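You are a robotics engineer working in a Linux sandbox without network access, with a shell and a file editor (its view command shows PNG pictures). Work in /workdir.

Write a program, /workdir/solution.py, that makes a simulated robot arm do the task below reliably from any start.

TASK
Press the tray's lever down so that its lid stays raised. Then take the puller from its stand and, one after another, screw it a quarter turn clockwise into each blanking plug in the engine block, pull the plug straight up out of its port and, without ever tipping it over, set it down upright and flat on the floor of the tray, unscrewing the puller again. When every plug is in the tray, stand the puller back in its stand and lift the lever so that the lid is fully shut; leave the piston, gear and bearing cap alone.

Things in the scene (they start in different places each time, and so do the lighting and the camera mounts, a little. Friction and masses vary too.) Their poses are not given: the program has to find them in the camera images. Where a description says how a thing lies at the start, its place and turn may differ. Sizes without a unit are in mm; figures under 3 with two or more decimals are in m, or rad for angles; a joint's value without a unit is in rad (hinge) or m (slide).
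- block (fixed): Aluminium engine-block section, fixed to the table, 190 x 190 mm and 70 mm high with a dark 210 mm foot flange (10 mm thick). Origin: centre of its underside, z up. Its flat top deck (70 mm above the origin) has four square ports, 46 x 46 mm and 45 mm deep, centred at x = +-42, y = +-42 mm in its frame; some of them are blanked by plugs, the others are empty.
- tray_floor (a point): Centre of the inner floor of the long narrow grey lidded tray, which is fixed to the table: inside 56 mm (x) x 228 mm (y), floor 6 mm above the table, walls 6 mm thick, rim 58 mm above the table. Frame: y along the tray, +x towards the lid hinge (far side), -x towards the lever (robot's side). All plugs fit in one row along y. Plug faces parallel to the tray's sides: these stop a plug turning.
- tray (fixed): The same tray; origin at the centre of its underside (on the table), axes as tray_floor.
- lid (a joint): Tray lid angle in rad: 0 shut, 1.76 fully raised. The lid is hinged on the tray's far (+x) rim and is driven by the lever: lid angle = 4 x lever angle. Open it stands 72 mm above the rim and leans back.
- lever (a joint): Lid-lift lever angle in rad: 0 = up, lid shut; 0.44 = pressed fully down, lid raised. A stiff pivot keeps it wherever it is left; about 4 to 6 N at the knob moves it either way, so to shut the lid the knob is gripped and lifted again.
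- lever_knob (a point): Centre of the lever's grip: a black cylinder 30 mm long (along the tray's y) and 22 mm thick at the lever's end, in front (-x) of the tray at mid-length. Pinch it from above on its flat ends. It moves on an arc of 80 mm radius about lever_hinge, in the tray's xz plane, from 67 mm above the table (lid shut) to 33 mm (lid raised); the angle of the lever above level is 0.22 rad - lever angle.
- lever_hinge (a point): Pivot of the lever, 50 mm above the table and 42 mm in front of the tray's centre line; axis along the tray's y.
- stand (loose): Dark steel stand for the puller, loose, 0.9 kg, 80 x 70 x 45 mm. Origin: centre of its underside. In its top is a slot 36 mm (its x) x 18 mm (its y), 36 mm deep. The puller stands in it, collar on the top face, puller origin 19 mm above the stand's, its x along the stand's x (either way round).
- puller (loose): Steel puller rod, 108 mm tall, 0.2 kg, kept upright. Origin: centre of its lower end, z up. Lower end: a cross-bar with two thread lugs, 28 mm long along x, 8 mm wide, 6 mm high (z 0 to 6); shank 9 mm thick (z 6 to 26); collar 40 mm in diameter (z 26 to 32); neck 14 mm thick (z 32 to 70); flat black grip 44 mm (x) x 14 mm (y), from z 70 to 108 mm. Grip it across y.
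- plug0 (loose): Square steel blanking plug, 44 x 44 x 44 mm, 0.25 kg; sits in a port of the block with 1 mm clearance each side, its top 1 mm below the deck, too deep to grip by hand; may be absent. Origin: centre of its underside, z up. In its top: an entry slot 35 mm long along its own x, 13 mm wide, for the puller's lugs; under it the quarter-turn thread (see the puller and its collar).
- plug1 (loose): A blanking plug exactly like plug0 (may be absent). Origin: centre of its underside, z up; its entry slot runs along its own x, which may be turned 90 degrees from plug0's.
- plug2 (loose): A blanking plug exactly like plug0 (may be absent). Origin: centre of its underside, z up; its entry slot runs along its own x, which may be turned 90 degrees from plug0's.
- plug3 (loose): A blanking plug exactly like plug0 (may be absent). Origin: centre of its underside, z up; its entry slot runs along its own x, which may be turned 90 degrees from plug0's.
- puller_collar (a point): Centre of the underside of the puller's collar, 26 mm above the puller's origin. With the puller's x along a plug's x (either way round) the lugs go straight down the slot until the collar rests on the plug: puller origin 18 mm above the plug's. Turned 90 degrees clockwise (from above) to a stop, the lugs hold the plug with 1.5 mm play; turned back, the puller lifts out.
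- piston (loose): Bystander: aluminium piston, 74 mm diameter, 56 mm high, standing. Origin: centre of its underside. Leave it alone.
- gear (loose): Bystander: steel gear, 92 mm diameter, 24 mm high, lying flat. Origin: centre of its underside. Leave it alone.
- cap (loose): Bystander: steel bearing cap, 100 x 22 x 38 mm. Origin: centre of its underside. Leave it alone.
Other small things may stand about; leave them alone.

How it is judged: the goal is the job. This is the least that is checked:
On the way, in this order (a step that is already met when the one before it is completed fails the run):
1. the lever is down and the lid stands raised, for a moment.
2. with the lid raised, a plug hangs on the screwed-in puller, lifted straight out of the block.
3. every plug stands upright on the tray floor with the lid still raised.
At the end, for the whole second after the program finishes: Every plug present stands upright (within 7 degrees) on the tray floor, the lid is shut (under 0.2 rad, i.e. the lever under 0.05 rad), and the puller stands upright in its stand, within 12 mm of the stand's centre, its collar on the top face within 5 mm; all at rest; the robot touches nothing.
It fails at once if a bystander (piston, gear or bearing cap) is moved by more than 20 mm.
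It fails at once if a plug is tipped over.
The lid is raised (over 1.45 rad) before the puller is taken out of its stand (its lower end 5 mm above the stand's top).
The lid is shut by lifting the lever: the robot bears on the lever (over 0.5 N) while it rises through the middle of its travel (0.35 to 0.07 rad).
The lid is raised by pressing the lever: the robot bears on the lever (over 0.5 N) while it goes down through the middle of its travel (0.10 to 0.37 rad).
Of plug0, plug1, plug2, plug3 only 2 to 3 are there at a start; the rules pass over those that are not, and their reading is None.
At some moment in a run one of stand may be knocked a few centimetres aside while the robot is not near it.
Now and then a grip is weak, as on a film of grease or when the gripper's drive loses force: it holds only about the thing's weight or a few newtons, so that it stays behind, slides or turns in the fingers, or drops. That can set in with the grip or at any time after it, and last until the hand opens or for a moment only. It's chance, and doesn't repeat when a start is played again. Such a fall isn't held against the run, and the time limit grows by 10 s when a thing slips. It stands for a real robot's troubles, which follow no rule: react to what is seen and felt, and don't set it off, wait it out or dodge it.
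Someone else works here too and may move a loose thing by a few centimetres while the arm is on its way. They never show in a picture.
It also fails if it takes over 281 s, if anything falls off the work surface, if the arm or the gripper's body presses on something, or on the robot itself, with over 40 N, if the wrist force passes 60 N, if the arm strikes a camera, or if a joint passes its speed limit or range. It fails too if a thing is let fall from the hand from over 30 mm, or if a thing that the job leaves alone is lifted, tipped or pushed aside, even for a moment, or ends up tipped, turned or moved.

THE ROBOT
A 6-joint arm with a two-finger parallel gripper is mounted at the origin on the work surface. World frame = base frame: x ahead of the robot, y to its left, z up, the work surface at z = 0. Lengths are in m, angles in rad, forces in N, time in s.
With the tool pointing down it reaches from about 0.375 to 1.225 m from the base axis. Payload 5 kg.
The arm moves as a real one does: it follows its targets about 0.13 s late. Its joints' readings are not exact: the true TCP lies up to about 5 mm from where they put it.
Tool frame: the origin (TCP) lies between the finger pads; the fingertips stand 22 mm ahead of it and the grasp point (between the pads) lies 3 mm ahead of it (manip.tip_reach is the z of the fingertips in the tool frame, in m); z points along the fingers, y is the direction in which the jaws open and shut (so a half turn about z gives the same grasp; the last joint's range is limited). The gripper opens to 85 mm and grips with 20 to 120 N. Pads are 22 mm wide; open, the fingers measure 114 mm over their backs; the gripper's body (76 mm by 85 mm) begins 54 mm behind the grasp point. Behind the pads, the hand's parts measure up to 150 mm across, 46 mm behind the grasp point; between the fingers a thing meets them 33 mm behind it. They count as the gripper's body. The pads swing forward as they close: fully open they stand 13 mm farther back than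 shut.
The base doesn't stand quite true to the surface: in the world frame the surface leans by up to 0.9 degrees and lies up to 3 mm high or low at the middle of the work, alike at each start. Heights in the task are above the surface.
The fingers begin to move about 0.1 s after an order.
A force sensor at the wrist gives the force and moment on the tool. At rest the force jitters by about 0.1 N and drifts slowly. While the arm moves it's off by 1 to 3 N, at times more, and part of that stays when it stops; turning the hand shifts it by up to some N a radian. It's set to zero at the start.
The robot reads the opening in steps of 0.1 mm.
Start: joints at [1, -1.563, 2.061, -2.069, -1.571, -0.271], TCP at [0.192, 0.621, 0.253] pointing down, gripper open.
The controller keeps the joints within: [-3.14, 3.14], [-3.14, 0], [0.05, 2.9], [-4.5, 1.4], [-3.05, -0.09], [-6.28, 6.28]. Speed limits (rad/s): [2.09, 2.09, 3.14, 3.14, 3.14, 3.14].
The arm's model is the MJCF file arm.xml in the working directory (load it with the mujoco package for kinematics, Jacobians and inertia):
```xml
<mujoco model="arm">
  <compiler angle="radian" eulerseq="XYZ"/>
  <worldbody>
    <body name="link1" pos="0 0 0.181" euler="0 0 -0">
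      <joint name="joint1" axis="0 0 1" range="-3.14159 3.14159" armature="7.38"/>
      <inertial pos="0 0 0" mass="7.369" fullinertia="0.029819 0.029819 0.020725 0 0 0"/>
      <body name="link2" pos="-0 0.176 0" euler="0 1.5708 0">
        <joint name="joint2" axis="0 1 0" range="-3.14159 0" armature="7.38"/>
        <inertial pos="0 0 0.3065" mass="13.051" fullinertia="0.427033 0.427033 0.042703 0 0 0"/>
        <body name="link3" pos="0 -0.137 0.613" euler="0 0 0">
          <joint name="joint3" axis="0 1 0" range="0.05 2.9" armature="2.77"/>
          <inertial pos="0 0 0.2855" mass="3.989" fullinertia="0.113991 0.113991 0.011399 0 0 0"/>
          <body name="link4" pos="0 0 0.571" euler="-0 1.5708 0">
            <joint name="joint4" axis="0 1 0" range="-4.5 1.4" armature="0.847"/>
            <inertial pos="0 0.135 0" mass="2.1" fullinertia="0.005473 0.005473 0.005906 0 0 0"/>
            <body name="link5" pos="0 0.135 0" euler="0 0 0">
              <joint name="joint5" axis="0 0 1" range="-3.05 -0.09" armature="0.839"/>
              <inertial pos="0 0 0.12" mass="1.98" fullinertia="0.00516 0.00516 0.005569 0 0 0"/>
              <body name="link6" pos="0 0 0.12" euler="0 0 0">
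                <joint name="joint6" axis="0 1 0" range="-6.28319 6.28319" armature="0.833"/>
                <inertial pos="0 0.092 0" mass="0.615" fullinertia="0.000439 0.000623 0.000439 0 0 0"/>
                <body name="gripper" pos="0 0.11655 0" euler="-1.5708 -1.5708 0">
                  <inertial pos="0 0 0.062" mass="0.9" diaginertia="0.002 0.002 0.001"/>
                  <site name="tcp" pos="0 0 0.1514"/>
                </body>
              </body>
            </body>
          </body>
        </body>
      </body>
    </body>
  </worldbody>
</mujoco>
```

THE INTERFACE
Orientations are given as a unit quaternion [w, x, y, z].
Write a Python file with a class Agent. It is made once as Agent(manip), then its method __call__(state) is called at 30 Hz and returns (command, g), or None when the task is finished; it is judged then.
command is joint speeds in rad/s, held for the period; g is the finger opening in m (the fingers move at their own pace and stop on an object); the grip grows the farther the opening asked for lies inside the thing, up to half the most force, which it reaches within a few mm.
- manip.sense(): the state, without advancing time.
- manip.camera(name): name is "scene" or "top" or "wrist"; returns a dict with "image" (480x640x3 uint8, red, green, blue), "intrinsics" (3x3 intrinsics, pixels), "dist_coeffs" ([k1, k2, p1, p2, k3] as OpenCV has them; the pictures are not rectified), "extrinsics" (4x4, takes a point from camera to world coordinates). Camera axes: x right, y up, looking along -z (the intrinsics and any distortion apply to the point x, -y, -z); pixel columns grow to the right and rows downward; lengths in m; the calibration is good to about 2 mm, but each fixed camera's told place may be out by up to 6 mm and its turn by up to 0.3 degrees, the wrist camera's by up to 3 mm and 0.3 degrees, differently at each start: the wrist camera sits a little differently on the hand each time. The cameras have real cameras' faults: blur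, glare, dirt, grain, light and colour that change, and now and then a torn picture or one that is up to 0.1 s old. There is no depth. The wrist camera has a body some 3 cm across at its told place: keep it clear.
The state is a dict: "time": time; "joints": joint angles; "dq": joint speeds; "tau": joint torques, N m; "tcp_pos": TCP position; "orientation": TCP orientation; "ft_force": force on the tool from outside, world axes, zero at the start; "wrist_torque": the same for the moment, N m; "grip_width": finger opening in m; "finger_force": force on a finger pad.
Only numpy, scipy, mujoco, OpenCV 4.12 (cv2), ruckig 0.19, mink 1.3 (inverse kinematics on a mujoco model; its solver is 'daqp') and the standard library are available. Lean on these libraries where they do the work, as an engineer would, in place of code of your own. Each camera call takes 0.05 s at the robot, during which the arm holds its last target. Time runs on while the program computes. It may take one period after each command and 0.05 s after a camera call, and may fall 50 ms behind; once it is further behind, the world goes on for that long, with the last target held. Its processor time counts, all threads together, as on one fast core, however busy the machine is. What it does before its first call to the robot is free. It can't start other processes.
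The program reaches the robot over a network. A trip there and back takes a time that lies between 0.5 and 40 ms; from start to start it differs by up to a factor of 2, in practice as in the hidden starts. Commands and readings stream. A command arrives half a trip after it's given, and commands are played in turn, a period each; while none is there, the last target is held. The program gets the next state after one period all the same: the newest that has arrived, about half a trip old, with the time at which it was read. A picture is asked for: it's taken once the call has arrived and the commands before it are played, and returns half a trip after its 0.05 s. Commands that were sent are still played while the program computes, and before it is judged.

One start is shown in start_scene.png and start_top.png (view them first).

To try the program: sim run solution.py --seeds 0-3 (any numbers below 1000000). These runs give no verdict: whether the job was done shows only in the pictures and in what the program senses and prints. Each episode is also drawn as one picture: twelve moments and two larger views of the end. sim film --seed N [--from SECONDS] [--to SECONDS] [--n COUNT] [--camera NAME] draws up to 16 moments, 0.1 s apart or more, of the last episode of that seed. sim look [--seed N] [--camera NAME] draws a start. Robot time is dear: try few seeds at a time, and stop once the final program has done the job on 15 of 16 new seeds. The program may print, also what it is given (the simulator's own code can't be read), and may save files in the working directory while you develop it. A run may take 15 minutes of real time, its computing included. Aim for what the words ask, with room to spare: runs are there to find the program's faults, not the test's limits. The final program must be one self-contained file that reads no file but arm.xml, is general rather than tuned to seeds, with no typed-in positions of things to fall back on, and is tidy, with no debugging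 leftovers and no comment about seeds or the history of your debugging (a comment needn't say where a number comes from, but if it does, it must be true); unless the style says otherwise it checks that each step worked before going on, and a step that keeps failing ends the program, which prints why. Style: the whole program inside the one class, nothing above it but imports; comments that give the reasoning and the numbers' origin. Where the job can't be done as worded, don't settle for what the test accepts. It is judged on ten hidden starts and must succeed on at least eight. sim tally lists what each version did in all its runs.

```bash
cd /workdir; ls -la; sim --help; nproc; python -V
```

View /workdir/start_scene.png

View /workdir/start_top.png

```text
total 724
drwxr-xr-x  3 agent agent   4096 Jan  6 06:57 .
drwxr-xr-x 23 root  root    4096 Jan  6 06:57 ..
-rw-r--r--  1 agent agent   1916 Jan  1  1970 arm.xml
drwxr-xr-x  2 agent agent   4096 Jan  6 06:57 pics
-rw-r--r--  1 agent agent 320008 Jan  1  1970 start_scene.png
-rw-r--r--  1 agent agent 400300 Jan  1  1970 start_top.png
usage: sim [-h] {run,look,film,tally} ...

positional arguments:
  {run,look,film,tally}

options:
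  -h, --help            show this help message and exit
4
Python 3.13.15
```

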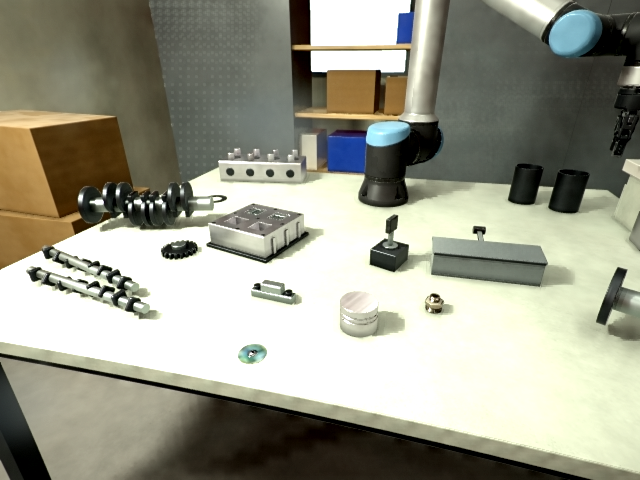

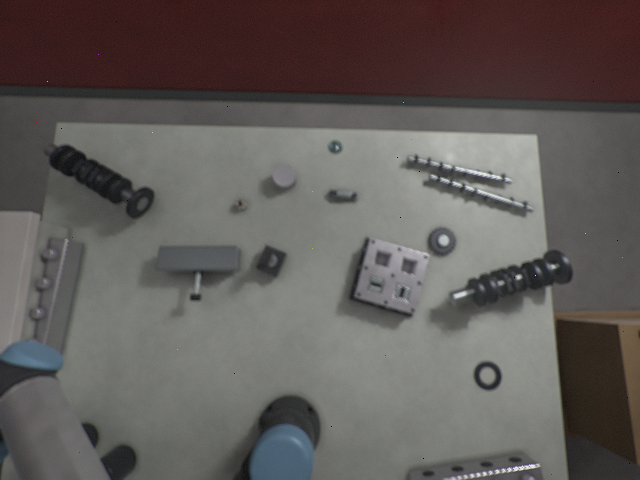

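```bash
cd /workdir; for c in run look film tally; do sim $c --help; done; ls pics; sim tally; for s in 1 2 3 4 5 6; do sim look --seed $s --camera top; done; sim look --seed 1 --camera wrist; ls pics; pip list 2>/dev/null
```

```text
usage: sim run [-h] [--seeds SEEDS] [--film] program

positional arguments:
  program

options:
  -h, --help     show this help message and exit
  --seeds SEEDS
  --film
usage: sim look [-h] [--seed SEED] [--camera CAMERA]

options:
  -h, --help       show this help message and exit
  --seed SEED
  --camera CAMERA
usage: sim film [-h] [--seed SEED] [--from START] [--to STOP] [--n N]
                [--camera CAMERA]

options:
  -h, --help       show this help message and exit
  --seed SEED
  --from START
  --to STOP
  --n N
  --camera CAMERA
usage: sim tally [-h] [program]

positional arguments:
  program

options:
  -h, --help  show this help message and exit
no runs yet
picture: /workdir/pics/look_1.png
picture: /workdir/pics/look_2.png
picture: /workdir/pics/look_3.png
picture: /workdir/pics/look_4.png
picture: /workdir/pics/look_5.png
picture: /workdir/pics/look_6.png
picture: /workdir/pics/look_7.png
look_1.png
look_2.png
look_3.png
look_4.png
look_5.png
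look_6.png
look_7.png
```

```bash
cd /workdir; python -c "
import cv2,numpy as np
im=[cv2.imread(f'pics/look_{i}.png') for i in range(1,7)]
print(im[0].shape)
cv2.imwrite('m.png',np.vstack([np.hstack(im[i:i+2]) for i in (0,2,4)]))"
```

View /workdir/m.png

View /workdir/pics/look_7.png

```text
(480, 640, 3)
```

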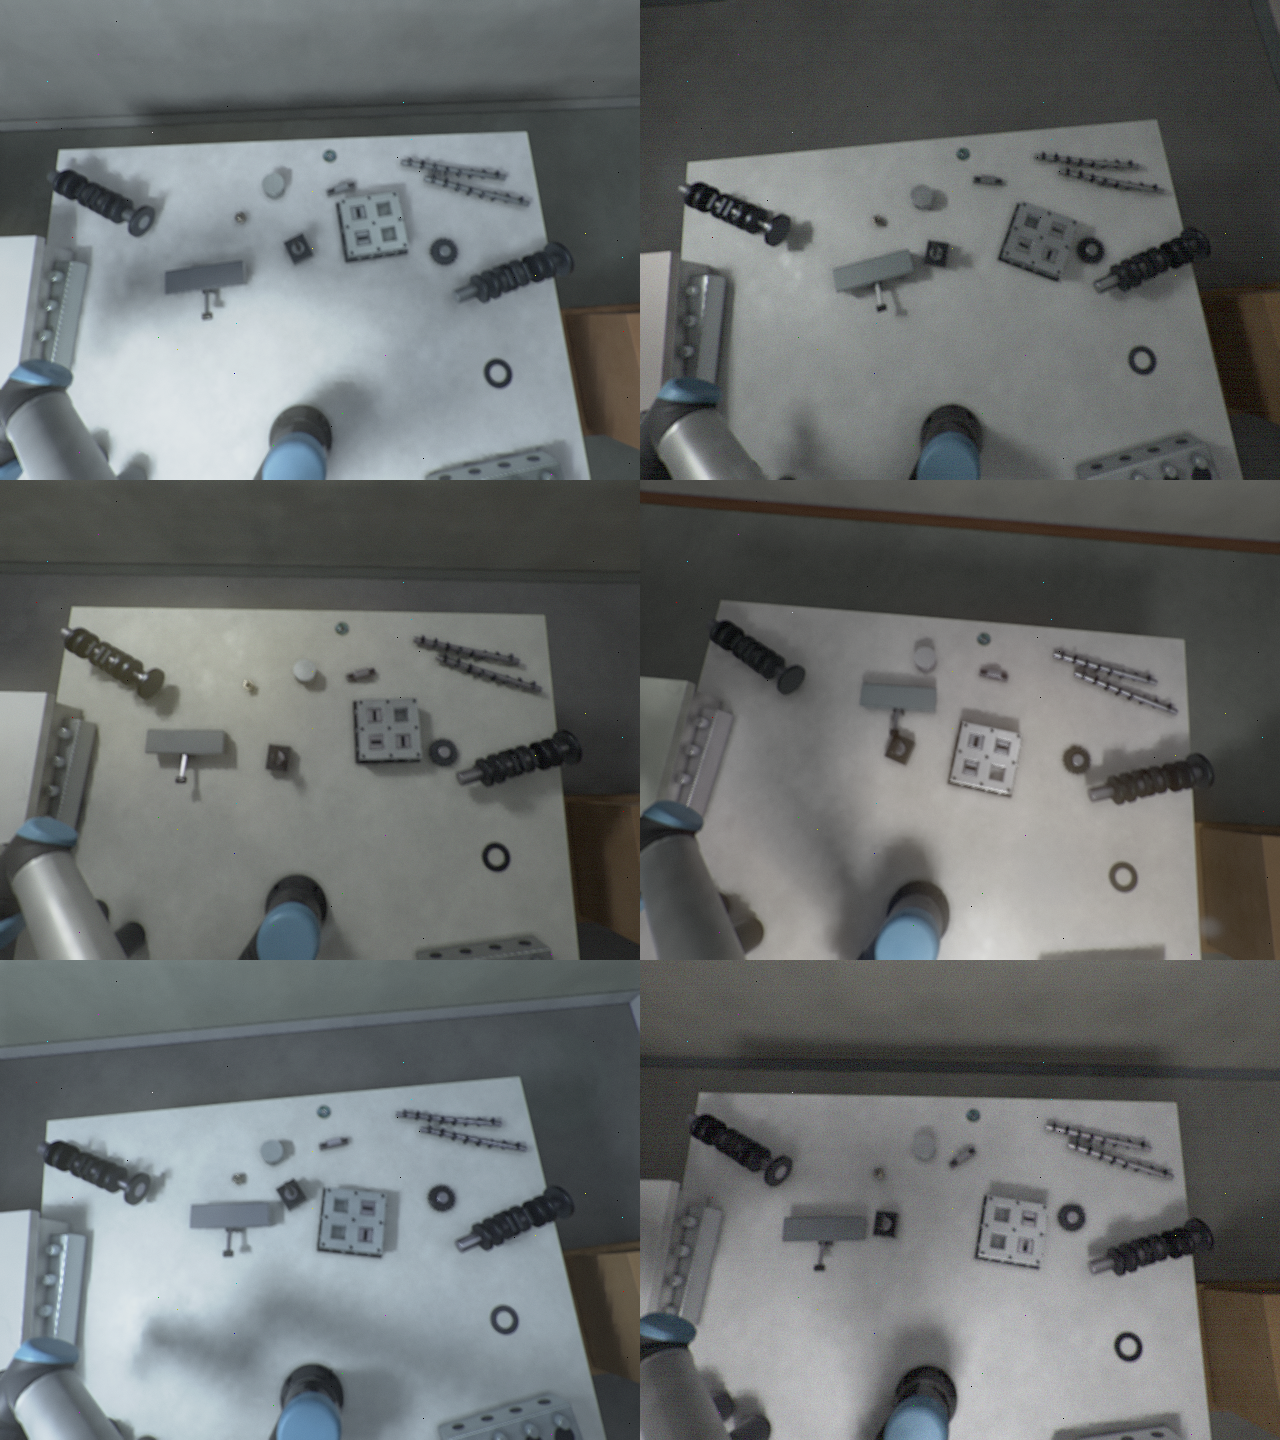

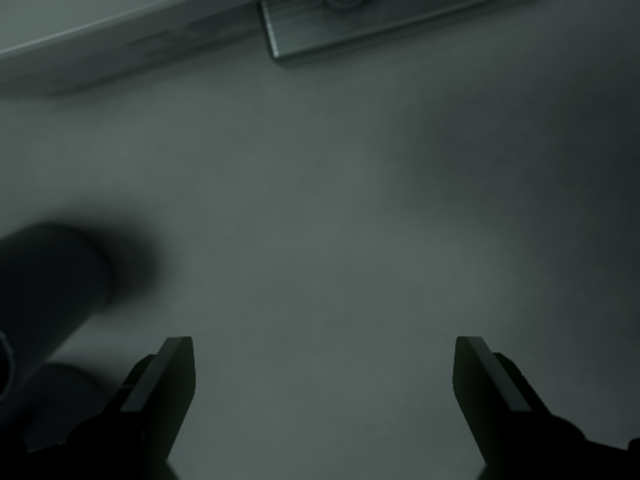

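```bash
cd /workdir; mkdir -p dev data; cat > dev/c0.py <<'E'
import numpy as np, pickle, time, os
class Agent:
    def __init__(s,m):
        s.m=m; s.n=0
        print([a for a in dir(m) if not a.startswith('_')], m.tip_reach, os.getcwd())
    def __call__(s,st):
        np.set_printoptions(precision=4,suppress=True)
        print(st)
        d={}
        for c in ('top','scene','wrist'):
            d[c]=s.m.camera(c); print(c,{k:v for k,v in d[c].items() if k!='image'})
        d['st']=st
        pickle.dump(d,open('data/c0_%d.pkl'%(time.time()*1000),'wb'))
        return None
E
time sim run dev/c0.py --seeds 0-1; ls data
```

```text
seed 0: ran (1.45 s)
  peaks (forces smoothed over 0.04 s; joint_speed as a share of its limit): {'wrist_N': 0.02, 'joint_speed': 0.0}
  printed:
    ['MotionError', 'camera', 'sense', 'tip_reach'] 0.022 /workdir
    {'time': 0.0, 'joints': array([ 1.    , -1.5633,  2.0612, -2.0688, -1.5708, -0.271 ]), 'dq': array([ 0.0018, -0.0011, -0.0038, -0.0019, -0.0034, -0.0001]), 'tau': array([ -0.3139, -41.6714, -41.5708,  -4.1355,  -0.0209,   0.0069]), 'tcp_pos': array([0.192 , 0.621 , 0.2533]), 'orientation': array([-0.    ,  0.8048,  0.5936,  0.    ]), 'ft_force': array([0., 0., 0.]), 'wrist_torque': array([-0.    , -0.0006,  0.0003]), 'finger_force': 0.0, 'grip_width': 0.08544600000000001}
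    top {'intrinsics': array([[366.73,   0.  , 320.78],
           [  0.  , 366.79, 231.74],
           [  0.  ,   0.  ,   1.  ]]), 'dist_coeffs': array([-0.0328,  0.0366, -0.0002,  0.    , -0.0126]), 'extrinsics': array([[-0.0249,  0.9773, -0.2102,  0.3782],
           [-0.9997, -0.0241,  0.0061, -0.0852],
           [ 0.0009,  0.2103,  0.9776,  1.1892],
           [ 0.    ,  0.    ,  0.    ,  1.    ]])}
    scene {'intrinsics': array([[377.7,   0. , 326.7],
           [  0. , 377.7, 238.5],
           [  0. ,   0. ,   1. ]]), 'dist_coeffs': array([0.0532, 0.    , 0.    , 0.    , 0.    ]), 'extrinsics': array([[-0.2611, -0.4652,  0.8458,  1.3731],
           [ 0.9653, -0.1315,  0.2257,  0.1279],
           [ 0.0063,  0.8754,  0.4833,  0.5043],
           [ 0.    ,  0.    ,  0.    ,  1.    ]])}
    wrist {'intrinsics': array([[446.04,   0.  , 319.77],
           [  0.  , 446.04, 242.8 ],
           [  0.  ,   0.  ,   1.  ]]), 'dist_coeffs': array([0.1076, 0.    , 0.    , 0.    , 0.    ]), 'extrinsics': array([[ 0.9551,  0.2806,  0.0954,  0.2135],
           [-0.2964,  0.9036,  0.3093,  0.7024],
           [ 0.0006, -0.3237,  0.9462,  0.3736],
           [ 0.    ,  0.    ,  0.    ,  1.    ]])}
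seed 1: ran (1.45 s)
  peaks (forces smoothed over 0.04 s; joint_speed as a share of its limit): {'wrist_N': 0.02, 'joint_speed': 0.0}
  printed:
    ['MotionError', 'camera', 'sense', 'tip_reach'] 0.022 /workdir
    {'time': 0.0, 'joints': array([ 1.    , -1.5633,  2.0612, -2.0688, -1.5708, -0.271 ]), 'dq': array([-0.0008,  0.0007, -0.0033, -0.0005,  0.0038,  0.0031]), 'tau': array([ -0.3101, -41.694 , -41.5623,  -4.133 ,  -0.0019,   0.0161]), 'tcp_pos': array([0.192 , 0.621 , 0.2533]), 'orientation': array([-0.    ,  0.8048,  0.5936,  0.    ]), 'ft_force': array([0., 0., 0.]), 'wrist_torque': array([0.0065, 0.0044, 0.0025]), 'finger_force': 0.0, 'grip_width': 0.08544600000000001}
    top {'intrinsics': array([[366.73,   0.  , 320.78],
           [  0.  , 366.79, 231.74],
           [  0.  ,   0.  ,   1.  ]]), 'dist_coeffs': array([-0.0328,  0.0366, -0.0002,  0.    , -0.0126]), 'extrinsics': array([[-0.0394,  0.9752, -0.2178,  0.3608],
           [-0.9992, -0.0399,  0.0023, -0.0745],
           [-0.0065,  0.2178,  0.976 ,  1.2103],
           [ 0.    ,  0.    ,  0.    ,  1.    ]])}
    scene {'intrinsics': array([[377.7,   0. , 326.7],
           [  0. , 377.7, 238.5],
           [  0. ,   0. ,   1. ]]), 'dist_coeffs': array([0.0532, 0.    , 0.    , 0.    , 0.    ]), 'extrinsics': array([[-0.2242, -0.4457,  0.8666,  1.3757],
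           [ 0.9745, -0.1087,  0.1962,  0.1063],
           [ 0.0067,  0.8885,  0.4588,  0.466 ],
           [ 0.    ,  0.    ,  0.    ,  1.    ]])}
    wrist {'intrinsics': array([[446.04,   0.  , 319.77],
           [  0.  , 446.04, 242.8 ],
           [  0.  ,   0.  ,   1.  ]]), 'dist_coeffs': array([0.1076, 0.    , 0.    , 0.    , 0.    ]), 'extrinsics': array([[ 0.9551,  0.2806,  0.0954,  0.2135],
           [-0.2964,  0.9036,  0.3093,  0.7024],
           [ 0.0006, -0.3237,  0.9462,  0.3736],
           [ 0.    ,  0.    ,  0.    ,  1.    ]])}
2 run
c0_1799218738569.pkl
c0_1799218741042.pkl

real	0m13.401s
user	0m0.062s
sys	0m0.059s
```

```bash
cd /workdir; cat > dev/c1.py <<'E'
import numpy as np, pickle, time, os
class Agent:
    def __init__(s,m): s.m=m
    def __call__(s,st):
        d={c:s.m.camera(c) for c in ('top','scene','wrist')}
        d['st']=st
        n='data/c0_%d.pkl'%(time.time()*1000); print(n)
        pickle.dump(d,open(n,'wb'))
        return None
E
time sim run dev/c1.py --seeds 2-13 | grep -E "seed|data"; python -c "
import cv2,numpy as np,pickle,glob
D=[pickle.load(open(f,'rb')) for f in sorted(glob.glob('data/c0*'))]
im=[cv2.resize(d['scene']['image'][150:350,130:610,::-1],None,fx=1.3,fy=1.3) for d in D[:12]]
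cv2.imwrite('m.png',np.vstack([np.hstack(im[i:i+3]) for i in (0,3,6,9)]))"
```

View /workdir/m.png

```text
seed 2: ran (1.52 s, 0.07 s of it while the program computed)
    data/c0_1799218826488.pkl
seed 3: ran (1.53 s, 0.08 s of it while the program computed)
    data/c0_1799218826616.pkl
seed 4: ran (1.53 s, 0.08 s of it while the program computed)
    data/c0_1799218826999.pkl
seed 5: ran (1.45 s)
    data/c0_1799218826755.pkl
seed 6: ran (1.45 s)
    data/c0_1799218833162.pkl
seed 7: ran (1.45 s)
    data/c0_1799218838376.pkl
seed 8: ran (1.45 s)
    data/c0_1799218838137.pkl
seed 9: ran (1.45 s)
    data/c0_1799218837749.pkl
seed 10: ran (1.45 s)
    data/c0_1799218842683.pkl
seed 11: ran (1.45 s)
    data/c0_1799218846068.pkl
seed 12: ran (1.45 s)
    data/c0_1799218846496.pkl
seed 13: ran (1.45 s)
    data/c0_1799218846397.pkl

real	0m32.879s
user	0m0.056s
sys	0m0.017s
```

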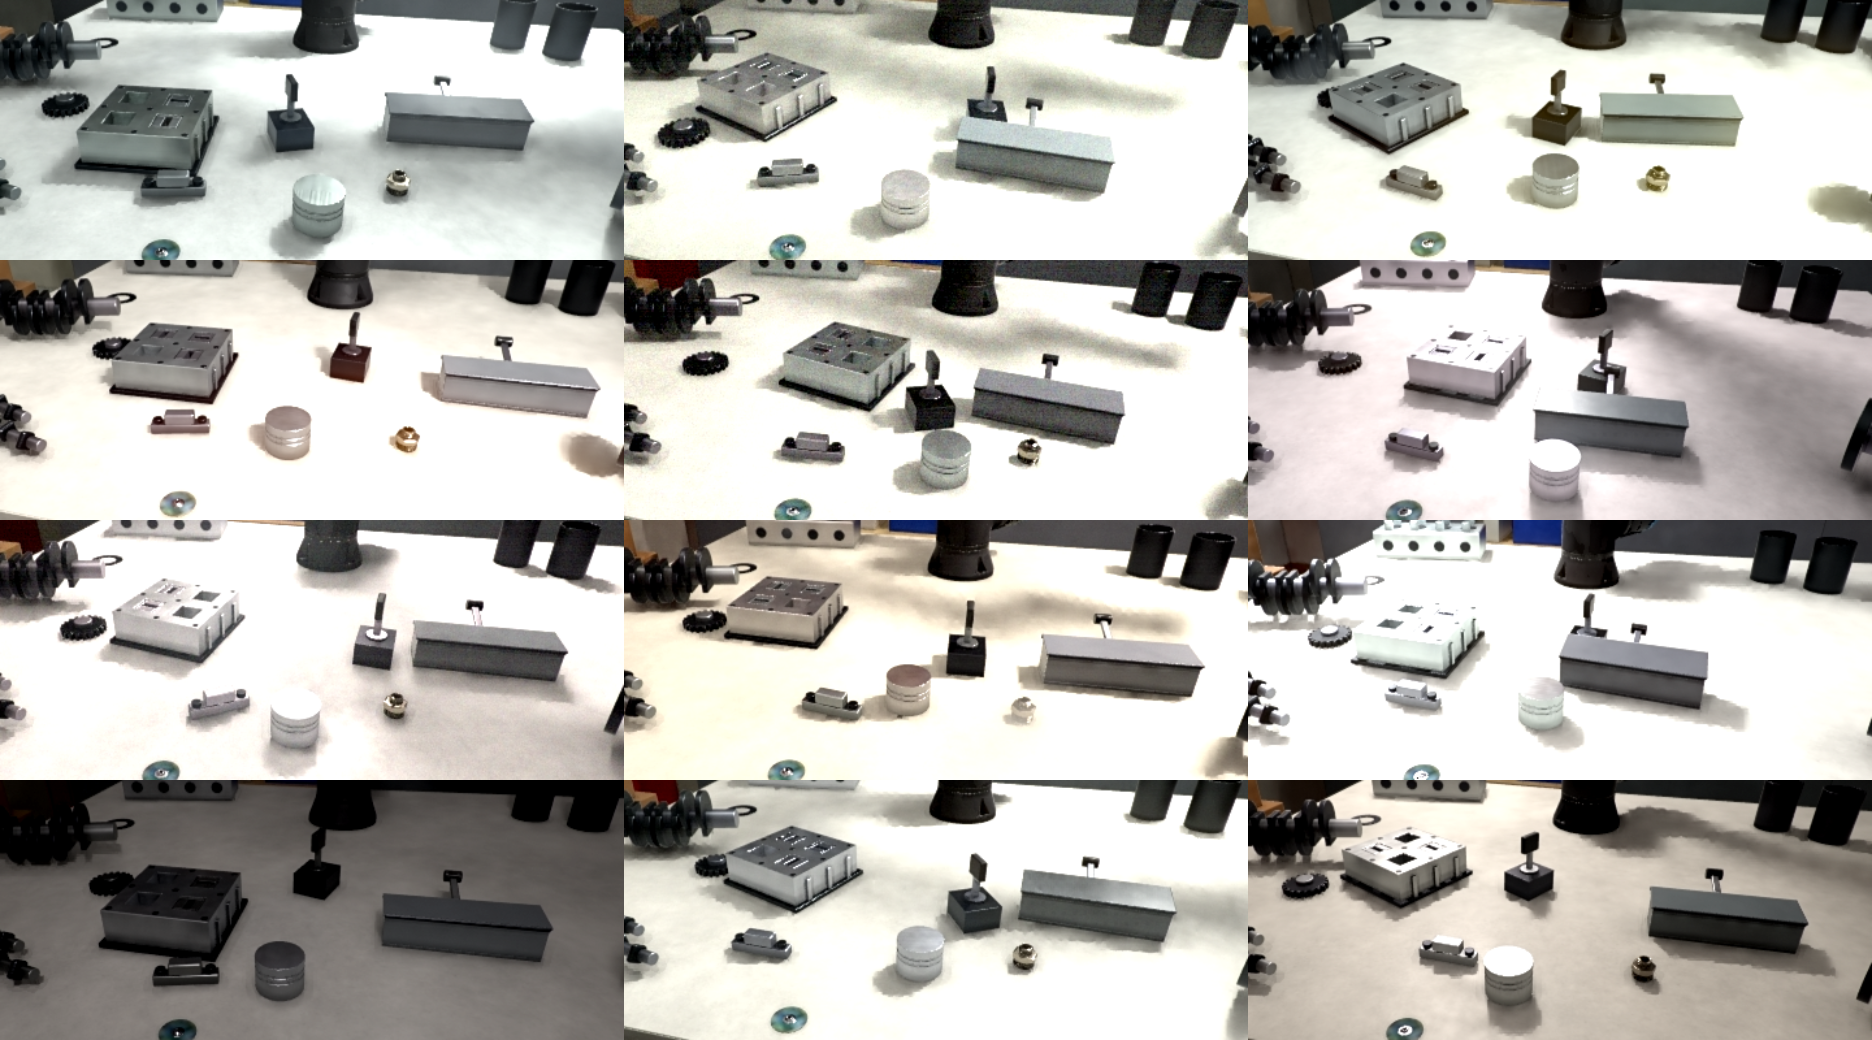

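```bash
cd /workdir; cat > dev/top.py <<'E'
import cv2,numpy as np,pickle,glob,time
def project(c,P):
    T=c['extrinsics'];K=c['intrinsics'];k1,k2,p1,p2,k3=c['dist_coeffs']
    q=(P-T[:3,3])@T[:3,:3]; x=q[...,0]/-q[...,2]; y=q[...,1]/q[...,2]
    r=x*x+y*y; f=1+r*(k1+r*(k2+r*k3))
    return np.stack([K[0,0]*(x*f+2*p1*x*y+p2*(r+2*x*x))+K[0,2],K[1,1]*(y*f+p1*(r+2*y*y)+2*p2*x*y)+K[1,2]],-1)
def ortho(c,z,o,n,cell):
    X,Y=np.meshgrid(o[0]+cell*np.arange(n[0]),o[1]+cell*np.arange(n[1]),indexing='ij')
    uv=project(c,np.stack([X,Y,X*0+z],-1)).astype('f4')
    return cv2.remap(c['image'],uv[...,0],uv[...,1],cv2.INTER_CUBIC,borderMode=cv2.BORDER_REPLICATE)
if __name__=='__main__':
    D=[pickle.load(open(f,'rb')) for f in sorted(glob.glob('data/c0*'))]
    im=[ortho(d['top'],.06,(.3,-.55),(290,520),.002)[::-1,::-1,::-1] for d in D[:12]]
    cv2.imwrite('m.png',np.vstack([np.hstack(im[i:i+3]) for i in (0,3,6,9)]))
E
python dev/top.py
```

View /workdir/m.png

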